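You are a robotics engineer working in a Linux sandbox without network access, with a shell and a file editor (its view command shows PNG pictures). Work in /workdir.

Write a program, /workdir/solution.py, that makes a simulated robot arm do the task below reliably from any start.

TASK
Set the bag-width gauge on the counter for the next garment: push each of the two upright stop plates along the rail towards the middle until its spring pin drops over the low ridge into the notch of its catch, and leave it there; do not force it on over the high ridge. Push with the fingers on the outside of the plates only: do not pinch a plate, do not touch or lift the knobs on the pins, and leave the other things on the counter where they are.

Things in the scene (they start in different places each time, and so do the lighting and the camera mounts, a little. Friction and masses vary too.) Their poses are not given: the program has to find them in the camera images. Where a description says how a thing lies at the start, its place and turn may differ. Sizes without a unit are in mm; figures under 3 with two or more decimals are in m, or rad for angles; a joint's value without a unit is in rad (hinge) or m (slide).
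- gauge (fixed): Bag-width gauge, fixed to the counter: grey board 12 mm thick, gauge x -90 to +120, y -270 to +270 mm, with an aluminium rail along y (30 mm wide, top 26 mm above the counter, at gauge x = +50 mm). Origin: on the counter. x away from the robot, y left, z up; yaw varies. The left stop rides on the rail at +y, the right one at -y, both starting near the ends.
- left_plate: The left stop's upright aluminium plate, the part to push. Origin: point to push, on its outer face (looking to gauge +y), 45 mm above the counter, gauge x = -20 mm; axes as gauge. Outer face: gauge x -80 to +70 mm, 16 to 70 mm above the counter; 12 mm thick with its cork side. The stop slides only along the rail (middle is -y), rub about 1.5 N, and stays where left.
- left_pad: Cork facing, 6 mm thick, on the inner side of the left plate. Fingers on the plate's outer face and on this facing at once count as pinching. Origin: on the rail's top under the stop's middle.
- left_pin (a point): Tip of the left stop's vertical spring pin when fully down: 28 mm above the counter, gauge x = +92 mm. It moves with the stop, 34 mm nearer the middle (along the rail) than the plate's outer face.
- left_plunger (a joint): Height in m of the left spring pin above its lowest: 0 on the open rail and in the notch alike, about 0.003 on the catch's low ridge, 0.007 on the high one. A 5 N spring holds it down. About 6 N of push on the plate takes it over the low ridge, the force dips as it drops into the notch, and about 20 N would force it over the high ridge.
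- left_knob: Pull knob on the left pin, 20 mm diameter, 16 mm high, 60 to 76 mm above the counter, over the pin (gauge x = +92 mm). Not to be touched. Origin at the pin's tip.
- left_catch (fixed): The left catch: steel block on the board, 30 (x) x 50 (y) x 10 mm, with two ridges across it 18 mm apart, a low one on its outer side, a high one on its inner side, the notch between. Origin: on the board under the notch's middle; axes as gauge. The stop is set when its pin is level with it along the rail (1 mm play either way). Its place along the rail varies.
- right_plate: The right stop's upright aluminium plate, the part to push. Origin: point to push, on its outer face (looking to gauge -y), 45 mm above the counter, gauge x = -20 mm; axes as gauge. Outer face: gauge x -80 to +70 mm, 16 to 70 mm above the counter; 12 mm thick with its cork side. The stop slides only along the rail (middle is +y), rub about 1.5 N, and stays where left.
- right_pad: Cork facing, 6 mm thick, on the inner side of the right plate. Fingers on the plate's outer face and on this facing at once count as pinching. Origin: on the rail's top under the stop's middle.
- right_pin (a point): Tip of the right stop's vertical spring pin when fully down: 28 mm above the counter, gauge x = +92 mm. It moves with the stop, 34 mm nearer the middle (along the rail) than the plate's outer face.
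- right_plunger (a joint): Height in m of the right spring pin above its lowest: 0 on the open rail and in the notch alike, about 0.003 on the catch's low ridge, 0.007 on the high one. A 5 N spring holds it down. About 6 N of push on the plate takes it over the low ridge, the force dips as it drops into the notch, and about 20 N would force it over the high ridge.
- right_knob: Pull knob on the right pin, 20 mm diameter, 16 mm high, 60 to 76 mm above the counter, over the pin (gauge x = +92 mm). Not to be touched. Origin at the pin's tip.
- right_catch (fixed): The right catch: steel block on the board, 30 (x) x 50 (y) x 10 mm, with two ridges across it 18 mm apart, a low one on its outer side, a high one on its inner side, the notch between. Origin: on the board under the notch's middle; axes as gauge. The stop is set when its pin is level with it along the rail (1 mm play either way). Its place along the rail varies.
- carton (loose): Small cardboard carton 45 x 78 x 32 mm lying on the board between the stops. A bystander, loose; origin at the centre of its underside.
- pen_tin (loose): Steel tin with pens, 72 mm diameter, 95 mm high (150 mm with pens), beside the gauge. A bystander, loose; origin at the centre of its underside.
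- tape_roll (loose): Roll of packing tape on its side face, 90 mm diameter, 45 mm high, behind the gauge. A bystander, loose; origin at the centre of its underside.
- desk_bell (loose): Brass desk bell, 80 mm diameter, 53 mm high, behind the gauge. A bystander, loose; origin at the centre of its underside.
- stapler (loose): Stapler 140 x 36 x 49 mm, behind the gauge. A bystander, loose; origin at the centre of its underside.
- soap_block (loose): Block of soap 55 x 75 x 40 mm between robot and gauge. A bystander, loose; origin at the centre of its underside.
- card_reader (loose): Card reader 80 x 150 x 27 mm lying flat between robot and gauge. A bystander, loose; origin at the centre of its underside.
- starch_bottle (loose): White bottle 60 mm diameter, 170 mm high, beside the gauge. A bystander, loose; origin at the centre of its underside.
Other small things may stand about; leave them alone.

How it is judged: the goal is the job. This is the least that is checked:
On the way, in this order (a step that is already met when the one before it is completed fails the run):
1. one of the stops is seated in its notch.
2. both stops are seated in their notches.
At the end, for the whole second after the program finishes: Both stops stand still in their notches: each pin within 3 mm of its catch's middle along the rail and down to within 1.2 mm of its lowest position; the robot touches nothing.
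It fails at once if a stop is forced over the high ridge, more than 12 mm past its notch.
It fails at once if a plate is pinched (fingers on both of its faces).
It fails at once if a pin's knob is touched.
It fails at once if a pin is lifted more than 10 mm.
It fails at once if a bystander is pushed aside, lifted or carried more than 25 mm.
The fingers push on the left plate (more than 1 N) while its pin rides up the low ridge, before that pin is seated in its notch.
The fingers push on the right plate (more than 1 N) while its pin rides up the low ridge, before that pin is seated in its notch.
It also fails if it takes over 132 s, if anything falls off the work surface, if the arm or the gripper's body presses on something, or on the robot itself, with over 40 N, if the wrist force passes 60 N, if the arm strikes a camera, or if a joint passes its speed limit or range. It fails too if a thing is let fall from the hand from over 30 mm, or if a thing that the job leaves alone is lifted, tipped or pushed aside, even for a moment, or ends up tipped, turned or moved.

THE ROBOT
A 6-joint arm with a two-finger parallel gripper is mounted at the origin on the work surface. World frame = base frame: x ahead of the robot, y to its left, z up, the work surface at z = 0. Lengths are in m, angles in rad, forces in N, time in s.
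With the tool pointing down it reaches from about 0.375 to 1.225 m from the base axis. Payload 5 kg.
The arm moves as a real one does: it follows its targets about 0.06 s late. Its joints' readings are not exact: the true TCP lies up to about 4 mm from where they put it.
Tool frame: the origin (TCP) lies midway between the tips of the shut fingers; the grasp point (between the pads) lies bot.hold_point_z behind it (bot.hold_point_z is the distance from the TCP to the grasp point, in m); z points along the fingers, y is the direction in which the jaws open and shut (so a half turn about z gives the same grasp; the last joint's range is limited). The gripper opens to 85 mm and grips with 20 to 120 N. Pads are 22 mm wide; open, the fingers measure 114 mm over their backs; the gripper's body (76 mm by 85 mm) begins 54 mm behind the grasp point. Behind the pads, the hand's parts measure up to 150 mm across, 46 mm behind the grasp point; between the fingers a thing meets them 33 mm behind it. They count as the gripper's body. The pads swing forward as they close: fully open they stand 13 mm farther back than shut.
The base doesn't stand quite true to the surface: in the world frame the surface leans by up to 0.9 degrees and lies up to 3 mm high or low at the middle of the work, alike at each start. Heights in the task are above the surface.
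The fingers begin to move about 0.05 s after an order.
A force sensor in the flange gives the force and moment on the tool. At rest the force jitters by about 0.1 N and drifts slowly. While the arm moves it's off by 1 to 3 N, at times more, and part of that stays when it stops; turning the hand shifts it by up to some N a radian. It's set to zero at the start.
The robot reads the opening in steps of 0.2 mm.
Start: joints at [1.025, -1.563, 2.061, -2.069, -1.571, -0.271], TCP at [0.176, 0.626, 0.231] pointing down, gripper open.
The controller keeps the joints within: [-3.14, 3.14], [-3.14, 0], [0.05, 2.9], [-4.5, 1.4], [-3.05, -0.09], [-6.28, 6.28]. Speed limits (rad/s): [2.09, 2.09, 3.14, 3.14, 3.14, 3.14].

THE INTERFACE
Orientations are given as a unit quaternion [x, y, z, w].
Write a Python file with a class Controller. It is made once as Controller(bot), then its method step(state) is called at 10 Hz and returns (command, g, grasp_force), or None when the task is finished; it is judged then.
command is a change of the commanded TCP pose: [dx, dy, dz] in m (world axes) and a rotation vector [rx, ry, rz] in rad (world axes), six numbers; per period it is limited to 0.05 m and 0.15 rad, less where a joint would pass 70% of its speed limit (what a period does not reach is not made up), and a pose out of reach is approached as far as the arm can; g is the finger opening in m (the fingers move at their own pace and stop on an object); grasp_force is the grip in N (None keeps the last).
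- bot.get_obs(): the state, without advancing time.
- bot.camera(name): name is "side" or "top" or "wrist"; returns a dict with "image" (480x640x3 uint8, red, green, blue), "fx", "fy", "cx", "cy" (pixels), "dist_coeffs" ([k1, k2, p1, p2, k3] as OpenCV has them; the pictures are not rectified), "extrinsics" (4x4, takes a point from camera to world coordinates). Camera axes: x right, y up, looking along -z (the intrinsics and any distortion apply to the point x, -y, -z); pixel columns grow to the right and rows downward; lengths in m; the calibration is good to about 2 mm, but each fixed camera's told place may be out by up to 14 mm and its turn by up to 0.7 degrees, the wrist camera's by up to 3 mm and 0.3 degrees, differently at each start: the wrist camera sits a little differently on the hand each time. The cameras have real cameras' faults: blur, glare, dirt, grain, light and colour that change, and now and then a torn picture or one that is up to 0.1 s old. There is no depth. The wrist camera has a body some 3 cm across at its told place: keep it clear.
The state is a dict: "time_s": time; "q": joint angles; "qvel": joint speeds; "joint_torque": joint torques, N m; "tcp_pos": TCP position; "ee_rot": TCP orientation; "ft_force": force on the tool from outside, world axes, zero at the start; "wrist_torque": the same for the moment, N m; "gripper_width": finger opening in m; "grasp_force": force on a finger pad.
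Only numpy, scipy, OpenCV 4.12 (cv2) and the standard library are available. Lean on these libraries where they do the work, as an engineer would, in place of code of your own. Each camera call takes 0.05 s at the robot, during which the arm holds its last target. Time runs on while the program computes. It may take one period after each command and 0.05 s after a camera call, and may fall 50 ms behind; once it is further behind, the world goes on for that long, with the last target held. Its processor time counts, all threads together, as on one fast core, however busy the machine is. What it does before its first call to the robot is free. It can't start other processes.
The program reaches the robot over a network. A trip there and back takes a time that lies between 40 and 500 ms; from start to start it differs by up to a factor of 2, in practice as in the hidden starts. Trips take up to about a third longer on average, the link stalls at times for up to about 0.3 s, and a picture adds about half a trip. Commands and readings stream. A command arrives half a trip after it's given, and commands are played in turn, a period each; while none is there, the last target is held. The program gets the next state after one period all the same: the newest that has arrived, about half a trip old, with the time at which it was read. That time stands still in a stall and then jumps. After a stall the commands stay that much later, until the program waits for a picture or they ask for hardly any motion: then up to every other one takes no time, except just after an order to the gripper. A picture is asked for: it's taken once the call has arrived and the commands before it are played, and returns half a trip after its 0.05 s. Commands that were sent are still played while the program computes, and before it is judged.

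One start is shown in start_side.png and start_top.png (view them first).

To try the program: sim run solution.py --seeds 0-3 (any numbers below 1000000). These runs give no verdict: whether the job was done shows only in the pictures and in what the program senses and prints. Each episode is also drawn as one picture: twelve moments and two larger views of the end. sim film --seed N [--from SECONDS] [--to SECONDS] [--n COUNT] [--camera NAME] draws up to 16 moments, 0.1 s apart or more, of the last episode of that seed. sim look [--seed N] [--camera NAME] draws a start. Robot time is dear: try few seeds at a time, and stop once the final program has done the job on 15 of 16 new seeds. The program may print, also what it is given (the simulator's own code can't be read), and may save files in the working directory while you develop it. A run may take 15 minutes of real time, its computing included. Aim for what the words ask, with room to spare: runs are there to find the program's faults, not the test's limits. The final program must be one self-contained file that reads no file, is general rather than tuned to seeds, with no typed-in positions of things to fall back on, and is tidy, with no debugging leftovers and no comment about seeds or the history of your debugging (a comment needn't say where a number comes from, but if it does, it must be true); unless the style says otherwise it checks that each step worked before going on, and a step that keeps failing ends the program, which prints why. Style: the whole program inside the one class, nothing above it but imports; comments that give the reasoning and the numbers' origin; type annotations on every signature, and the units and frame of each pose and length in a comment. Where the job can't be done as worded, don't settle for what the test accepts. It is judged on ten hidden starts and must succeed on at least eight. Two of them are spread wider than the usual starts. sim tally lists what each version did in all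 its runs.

View /workdir/start_side.png

View /workdir/start_top.png

```bash
cd /workdir; ls -la; sim --help; sim run --help; sim look --help; sim film --help; nproc; python3 -c "import cv2,scipy,numpy;print(cv2.__version__,scipy.__version__,numpy.__version__)"
```

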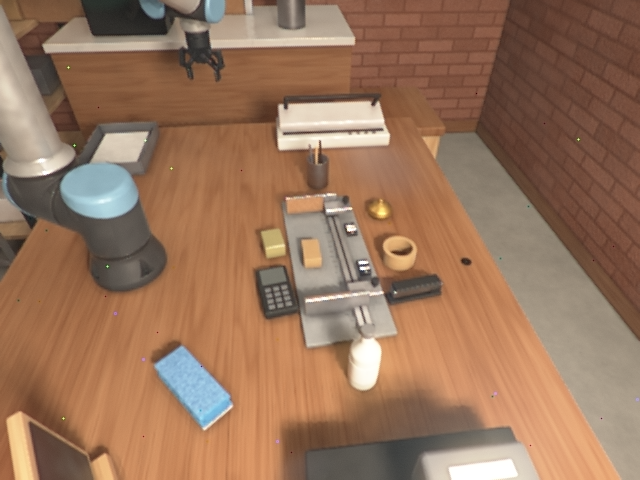

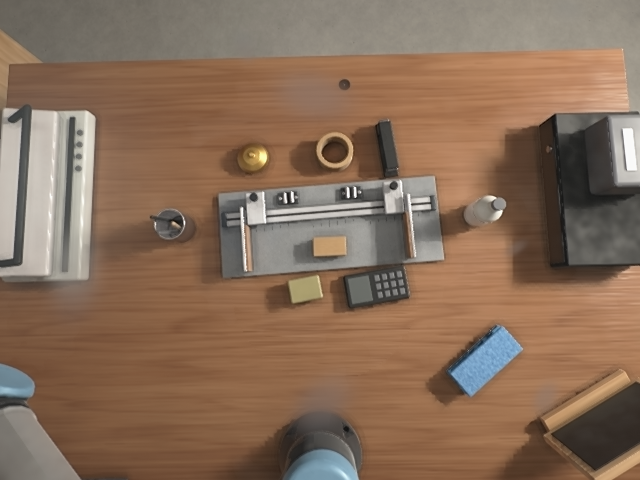

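```text
total 676
drwxr-xr-x  3 agent agent   4096 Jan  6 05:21 .
drwxr-xr-x 23 root  root    4096 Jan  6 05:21 ..
drwxr-xr-x  2 agent agent   4096 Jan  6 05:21 pics
-rw-r--r--  1 agent agent 382161 Jan  1  1970 start_side.png
-rw-r--r--  1 agent agent 291251 Jan  1  1970 start_top.png
usage: sim [-h] {run,look,film,tally} ...

positional arguments:
  {run,look,film,tally}

options:
  -h, --help            show this help message and exit
usage: sim run [-h] [--seeds SEEDS] [--film] program

positional arguments:
  program

options:
  -h, --help     show this help message and exit
  --seeds SEEDS
  --film
usage: sim look [-h] [--seed SEED] [--camera CAMERA]

options:
  -h, --help       show this help message and exit
  --seed SEED
  --camera CAMERA
usage: sim film [-h] [--seed SEED] [--from START] [--to STOP] [--n N]
                [--camera CAMERA]

options:
  -h, --help       show this help message and exit
  --seed SEED
  --from START
  --to STOP
  --n N
  --camera CAMERA
4
4.12.0 1.16.1 2.3.5
```

```bash
cd /workdir; for s in 1 2 3 4 5 6; do sim look --seed $s --camera top; done; sim look --seed 1 --camera wrist; ls -la pics; sim tally
```

```text
picture: /workdir/pics/look_1.png
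picture: /workdir/pics/look_2.png
picture: /workdir/pics/look_3.png
picture: /workdir/pics/look_4.png
picture: /workdir/pics/look_5.png
picture: /workdir/pics/look_6.png
picture: /workdir/pics/look_7.png
total 3016
drwxr-xr-x 2 agent agent   4096 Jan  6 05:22 .
drwxr-xr-x 3 agent agent   4096 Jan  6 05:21 ..
-rw-r--r-- 1 agent agent 351440 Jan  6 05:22 look_1.png
-rw-r--r-- 1 agent agent 658396 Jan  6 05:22 look_2.png
-rw-r--r-- 1 agent agent 448398 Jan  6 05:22 look_3.png
-rw-r--r-- 1 agent agent 323683 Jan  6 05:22 look_4.png
-rw-r--r-- 1 agent agent 285275 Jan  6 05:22 look_5.png
-rw-r--r-- 1 agent agent 680031 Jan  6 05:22 look_6.png
-rw-r--r-- 1 agent agent 316347 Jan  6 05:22 look_7.png
no runs yet
```

```bash
cd /workdir; python3 -c "
import cv2,numpy as np
im=[cv2.imread(f'pics/look_{i}.png') for i in range(1,8)]
print([i.shape for i in im])
cv2.imwrite('m.png',np.vstack([np.hstack(im[0:3]),np.hstack(im[3:6])]))"
```

View /workdir/m.png

View /workdir/pics/look_7.png

```text
[(480, 640, 3), (480, 640, 3), (480, 640, 3), (480, 640, 3), (480, 640, 3), (480, 640, 3), (480, 640, 3)]
```

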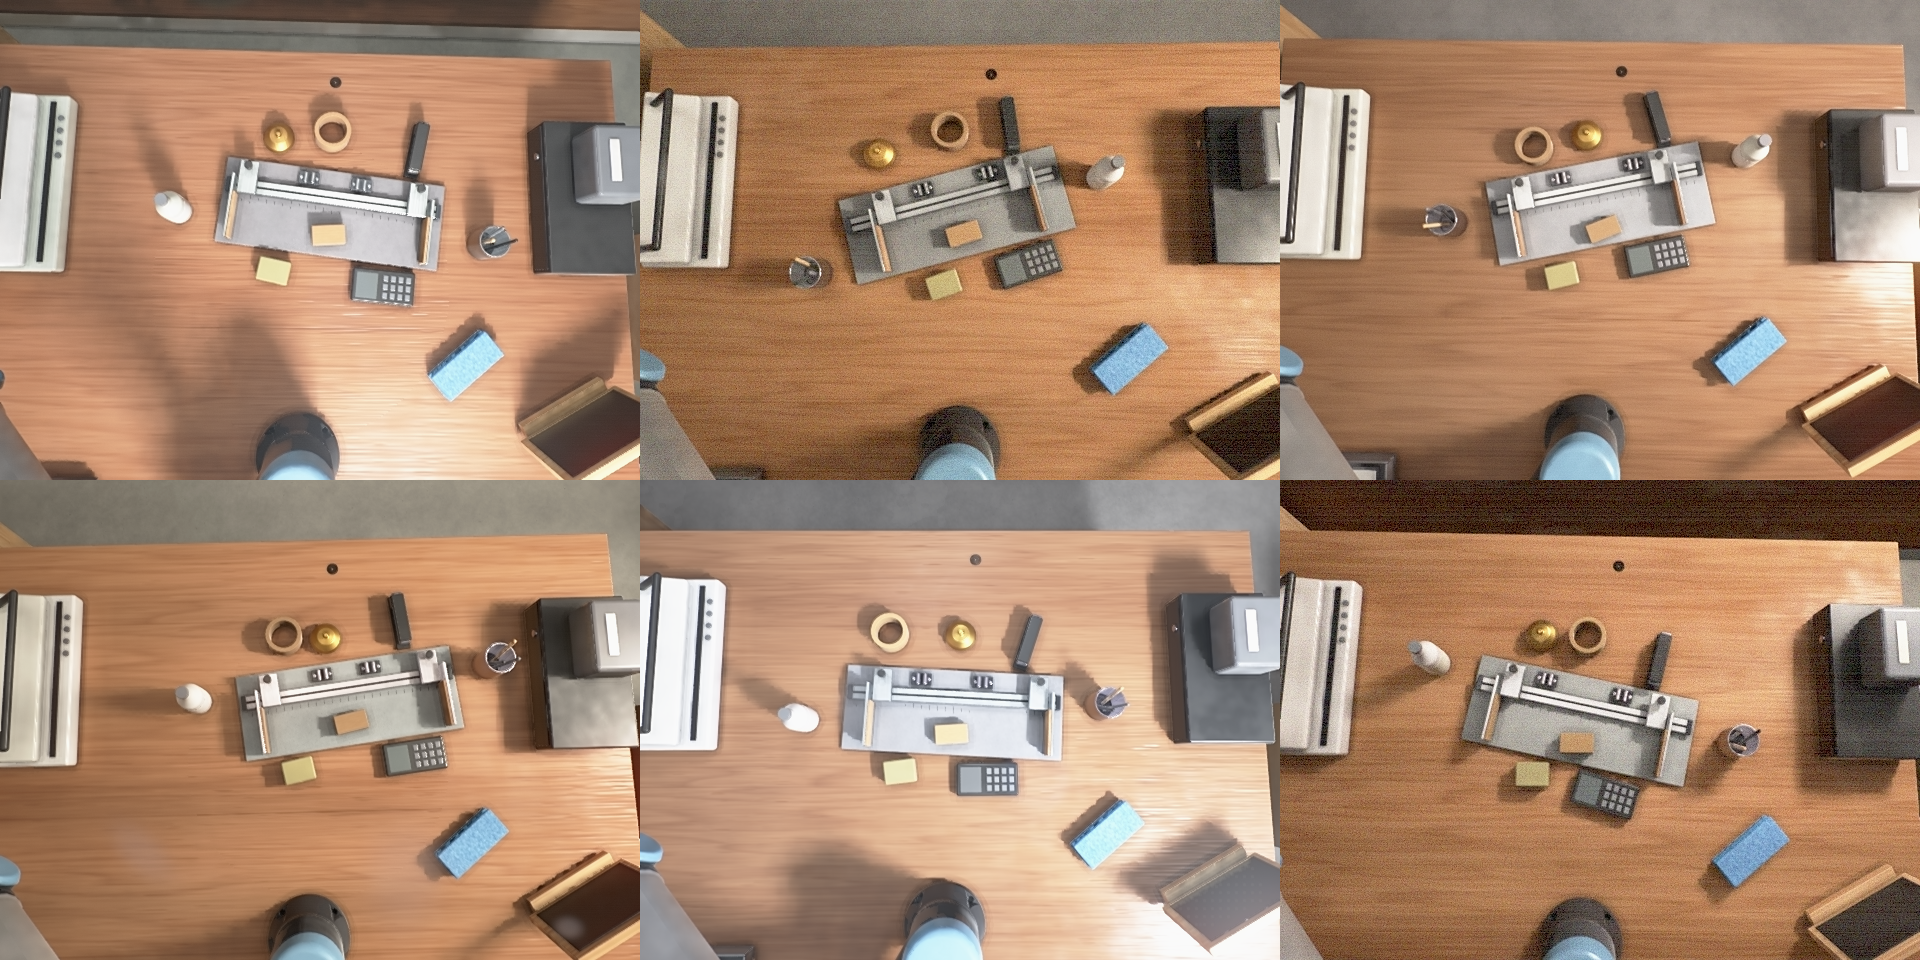

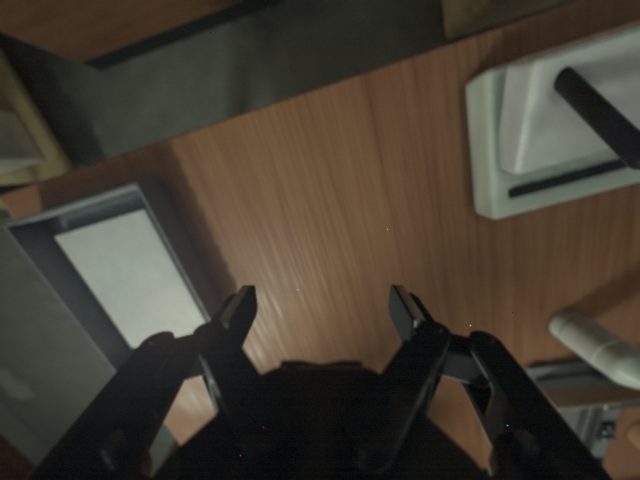

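```bash
cd /workdir; mkdir -p data; cat > probe0.py <<'E'
import numpy as np, pickle
class Controller:
    def __init__(s,bot):
        s.bot=bot; print(bot.hold_point_z, bot.get_obs())
    def step(s,st):
        d={}
        for n in ('top','side','wrist'):
            c=s.bot.camera(n); d[n]=c
            print(n,{k:(np.round(v,4)) for k,v in c.items() if k!='image'}, s.bot.get_obs()['time_s'])
        d['st']=st
        pickle.dump(d,open('data/p0.pkl','wb'))
        return None
E
sim run probe0.py --seeds 1; ls data pics
```

```text
seed 1: ran (2.8 s)
  peaks (forces smoothed over 0.04 s; joint_speed as a share of its limit): {'wrist_N': 0.05, 'joint_speed': 0.0}
  printed:
    0.0187 {'time_s': 0.0, 'q': array([ 1.02500067, -1.56329806,  2.0612006 , -2.06880266, -1.57079883,
           -0.27099813]), 'qvel': array([-0.00014942,  0.00025913, -0.00096159, -0.00012694,  0.00095423,
            0.00085883]), 'joint_torque': array([ 2.64464044e-01, -4.27382298e+01, -4.12451488e+01, -4.10729911e+00,
            1.97600898e-02,  1.55978481e-02]), 'tcp_pos': array([0.17639116, 0.62562977, 0.23134488]), 'ee_rot': array([ 7.97292941e-01,  6.03592547e-01,  4.87135648e-05, -1.79393306e-05]), 'ft_force': array([0., 0., 0.]), 'wrist_torque': array([0.01331481, 0.00887603, 0.00501717]), 'grasp_force': 0.0, 'gripper_width': 0.085374}
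    top {'fx': np.float64(490.5), 'fy': np.float64(490.5), 'cx': np.float64(316.42), 'cy': np.float64(217.2), 'dist_coeffs': array([-0.,  0.,  0.,  0.,  0.]), 'extrinsics': array([[ 1.4500e-02,  9.9040e-01, -1.3720e-01,  3.7690e-01],
           [-9.9970e-01,  1.6800e-02,  1.6000e-02, -8.0000e-04],
           [ 1.8100e-02,  1.3690e-01,  9.9040e-01,  1.1842e+00],
           [ 0.0000e+00,  0.0000e+00,  0.0000e+00,  1.0000e+00]])} 0.35
    side {'fx': np.float64(431.4), 'fy': np.float64(430.9333), 'cx': np.float64(329.1467), 'cy': np.float64(240.1), 'dist_coeffs': array([-0.0546,  0.0642,  0.0003, -0.    , -0.0207]), 'extrinsics': array([[ 0.9901,  0.0964, -0.1019,  0.407 ],
           [-0.1402,  0.6554, -0.7422, -0.8728],
           [-0.0048,  0.7491,  0.6624,  0.8265],
           [ 0.    ,  0.    ,  0.    ,  1.    ]])} 0.8417
    wrist {'fx': np.float64(229.4194), 'fy': np.float64(230.1153), 'cx': np.float64(324.988), 'cy': np.float64(238.559), 'dist_coeffs': array([0., 0., 0., 0., 0.]), 'extrinsics': array([[ 9.628e-01,  2.567e-01,  8.480e-02,  1.968e-01],
           [-2.703e-01,  9.144e-01,  3.012e-01,  7.030e-01],
           [-2.000e-04, -3.129e-01,  9.498e-01,  3.736e-01],
           [ 0.000e+00,  0.000e+00,  0.000e+00,  1.000e+00]])} 1.35
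1 run
data:
p0.pkl

pics:
look_1.png
look_2.png
look_3.png
look_4.png
look_5.png
look_6.png
look_7.png
```

```bash
cd /workdir; cat > board.py <<'E'
import cv2,numpy as np,pickle,time,sys
from scipy import optimize
def project(cam,P):
    T=np.asarray(cam['extrinsics']); p=(P-T[:3,3])@T[:3,:3]*[1,-1,-1]
    K=np.array([[cam['fx'],0,cam['cx']],[0,cam['fy'],cam['cy']],[0,0,1]])
    x=p[...,0]/p[...,2]; y=p[...,1]/p[...,2]
    k1,k2,p1,p2,k3=cam['dist_coeffs']; r=x*x+y*y; f=1+r*(k1+r*(k2+r*k3))
    return np.stack([cam['fx']*(x*f+2*p1*x*y+p2*(r+2*x*x))+cam['cx'],cam['fy']*(y*f+p1*(r+2*y*y)+2*p2*x*y)+cam['cy']],-1)
def find(cam):
    s=0.004
    xs=np.arange(0.2,1.0,s); ys=np.arange(-0.6,0.6,s)
    X,Y=np.meshgrid(xs,ys,indexing='ij')
    uv=project(cam,np.stack([X,Y,np.full_like(X,0.012)],-1)).astype(np.float32)
    im=cv2.remap(cv2.GaussianBlur(cam['image'],(0,0),1).astype(np.float32),uv[...,0],uv[...,1],cv2.INTER_LINEAR,borderMode=cv2.BORDER_REPLICATE)
    w=(im[...,0]-im[...,2])/(im.sum(-1)+30)
    n=85
    a,b=np.meshgrid(np.arange(-n,n+1)*s,np.arange(-n,n+1)*s,indexing='ij')
    best=(-1,)
    for yaw in np.radians(np.arange(-40,41,1.5)):
        gx=a*np.cos(yaw)+b*np.sin(yaw); gy=-a*np.sin(yaw)+b*np.cos(yaw)
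        d=np.maximum(np.abs(gx-0.015)-0.105,np.abs(gy)-0.27)
        k=(np.clip(d/s,-1,1)*(np.abs(d)<0.016)).astype(np.float32)
        k=np.where(k>0,k/k[k>0].sum(),-k/k[k<0].sum())
        r=cv2.filter2D(w,-1,k,borderType=cv2.BORDER_REPLICATE)
        _,m,_,(j,i)=cv2.minMaxLoc(r)
        if m>best[0]: best=(m,xs[i],ys[j],yaw)
    return best
if __name__=='__main__':
    cam=pickle.load(open('data/p0.pkl','rb'))['top']
    out=[]
    for f in [f'pics/look_{i}.png' for i in range(1,7)]:
        im=cv2.imread(f); cam['image']=im[...,::-1].copy()
        t=time.time(); m,x,y,yaw=find(cam); print(m,x,y,np.degrees(yaw),time.time()-t)
        R=np.array([[np.cos(yaw),-np.sin(yaw),0],[np.sin(yaw),np.cos(yaw),0],[0,0,1]])
        P=np.array([[-.09,-.27,.012],[.12,-.27,.012],[.12,.27,.012],[-.09,.27,.012]])@R.T+[x,y,0]
        cv2.polylines(im,[project(cam,P).round().astype(np.int32)],True,(0,255,0)); out.append(im[100:340,120:540])
    cv2.imwrite('m.png',np.vstack([np.hstack(out[:3]),np.hstack(out[3:])]))
E
python3 board.py
```

View /workdir/m.png

```text
0.13734547793865204 0.5360000000000003 -0.05199999999999949 -7.0 0.21707367897033691
0.16481944918632507 0.5360000000000003 -0.023999999999999466 15.5 0.21189308166503906
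0.12778568267822266 0.5640000000000003 -0.03199999999999947 12.5 0.2096850872039795
0.12612487375736237 0.5160000000000002 -0.09999999999999953 9.5 0.21058177947998047
0.1007695347070694 0.48800000000000027 -0.011999999999999456 -2.5 0.21272730827331543
0.15791934728622437 0.47200000000000025 0.020000000000000573 -11.5 0.21224451065063477
```

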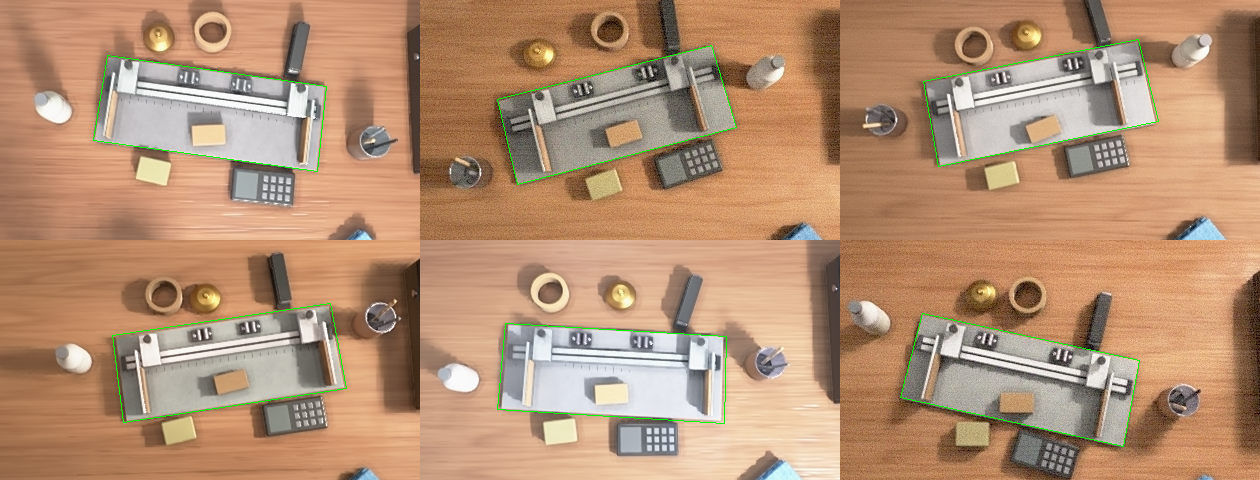

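```bash
cd /workdir; (sed -n '1,/^if __name__/p' board.py | sed '$d'; cat <<'E'
from scipy.spatial.transform import Rotation as Rot
class Controller:
    def __init__(s,bot):
        s.bot=bot; s.g=s.run(); s.st=None; s.D={}
    def step(s,st):
        s.st=st
        try: return (next(s.g),0.0,40)
        except StopIteration: return None
    def move(s,p,yaw,v=0.25,w=0.9):
        d=p-s.p; a=yaw-s.yaw
        n=int(np.ceil(max(np.linalg.norm(d)/v,abs(a)/w,0.3)*15))
        u=np.diff((1-np.cos(np.linspace(0,np.pi,n+1)))/2)
        for k in u: yield np.r_[d*k,0,0,a*k]
        s.p=p; s.yaw=yaw
        for k in range(4): yield np.zeros(6)
    def snap(s,n):
        s.D[n]=s.bot.camera('wrist'); s.D[n]['st']=s.bot.get_obs(); print(n,s.D[n]['st']['time_s'],s.D[n]['st']['tcp_pos']-s.p,s.D[n]['st']['ft_force'])
    def run(s):
        s.p=s.st['tcp_pos'].copy(); R=Rot.from_quat(s.st['ee_rot']).as_matrix(); s.yaw=np.arctan2(R[1,0],R[0,0])
        s.D['top']=s.bot.camera('top')
        m,x,y,yaw=find(s.D['top']); s.D['g']=(x,y,yaw); print(m,x,y,yaw)
        G=lambda *p: Rot.from_euler('z',yaw).apply(p)+[x,y,0]
        yield from s.move(G(-0.02,0,0.24),yaw); s.snap('hi')
        yield from s.move(G(-0.02,0,0.13),yaw); s.snap('lo')
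        yield from s.move(G(-0.02,0.14,0.11),yaw); s.snap('L')
        yield from s.move(G(-0.02,-0.14,0.11),yaw); s.snap('R')
        yield from s.move(G(-0.02,-0.22,0.11),yaw+np.pi/2); s.snap('R2')
        pickle.dump(s.D,open('data/p1_%d.pkl'%int(x*1000),'wb'))
E
) > probe1.py; sim run probe1.py --seeds 1-2; ls data
```

```text
seed 1: ran (17.11 s, 0.18 s of it while the program computed)
  peaks (forces smoothed over 0.04 s; joint_speed as a share of its limit): {'wrist_N': 1.82, 'joint_speed': 0.31}
  printed:
    0.137285053730011 0.5360000000000003 -0.05199999999999949 -0.12217304763960307
    hi 6.05 [-1.34761847e-06  8.78549963e-08 -3.45836082e-06] [-9.15388965  1.02365077 -0.01326465]
    lo 7.65 [-7.71196415e-07 -4.55078900e-07 -8.77331051e-07] [-9.14445505  0.57492281  0.16190839]
    L 9.45 [ 2.39812877e-06 -2.58128590e-06  1.80959971e-06] [-9.03972687  0.35630631  0.06857458]
    R 12.0583 [ 8.37025303e-07 -9.09223488e-07 -1.90152550e-06] [-8.89235848  0.87612181  0.13615419]
    R2 15.6583 [-3.30156644e-06  1.15280884e-06 -3.67506448e-06] [0.94842914 0.73299664 0.01281459]
seed 2: ran (16.48 s, 0.16 s of it while the program computed)
  peaks (forces smoothed over 0.04 s; joint_speed as a share of its limit): {'wrist_N': 1.82, 'joint_speed': 0.31}
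  printed:
    0.16050170361995697 0.5360000000000003 0.008000000000000562 0.24434609527920614
    hi 5.6333 [2.78584167e-06 7.28113365e-07 3.68775832e-06] [-2.35199972 -1.3967815   0.03089101]
    lo 7.1917 [2.69148388e-06 7.64160437e-07 2.20888868e-06] [-1.72477654 -1.61199853  0.13776831]
    L 8.9417 [1.09195359e-06 2.21183925e-06 2.78757288e-06] [-1.83778699 -1.86315908 -0.08037228]
    R 11.4917 [3.76752715e-06 1.53913728e-07 2.26496609e-06] [-2.20233605 -1.40924884 -0.02986518]
    R2 15.05 [5.41402691e-06 6.95843654e-07 4.35303725e-06] [ 0.44843647  1.50305036 -0.05217267]
seed 1 drawn, picture: /workdir/pics/film_3_1.png
seed 2 drawn, picture: /workdir/pics/film_3_2.png
2 run
p0.pkl
p1_536.pkl
```

```bash
cd /workdir; python3 -c "
import cv2,numpy as np,pickle
D=pickle.load(open('data/p1_536.pkl','rb'))
im=[D[k]['image'][...,::-1] for k in ('hi','lo','L','R','R2','top')]
cv2.imwrite('m.png',np.vstack([np.hstack(im[0:3]),np.hstack(im[3:6])]))"
```

View /workdir/m.png

View /workdir/pics/film_3_1.png

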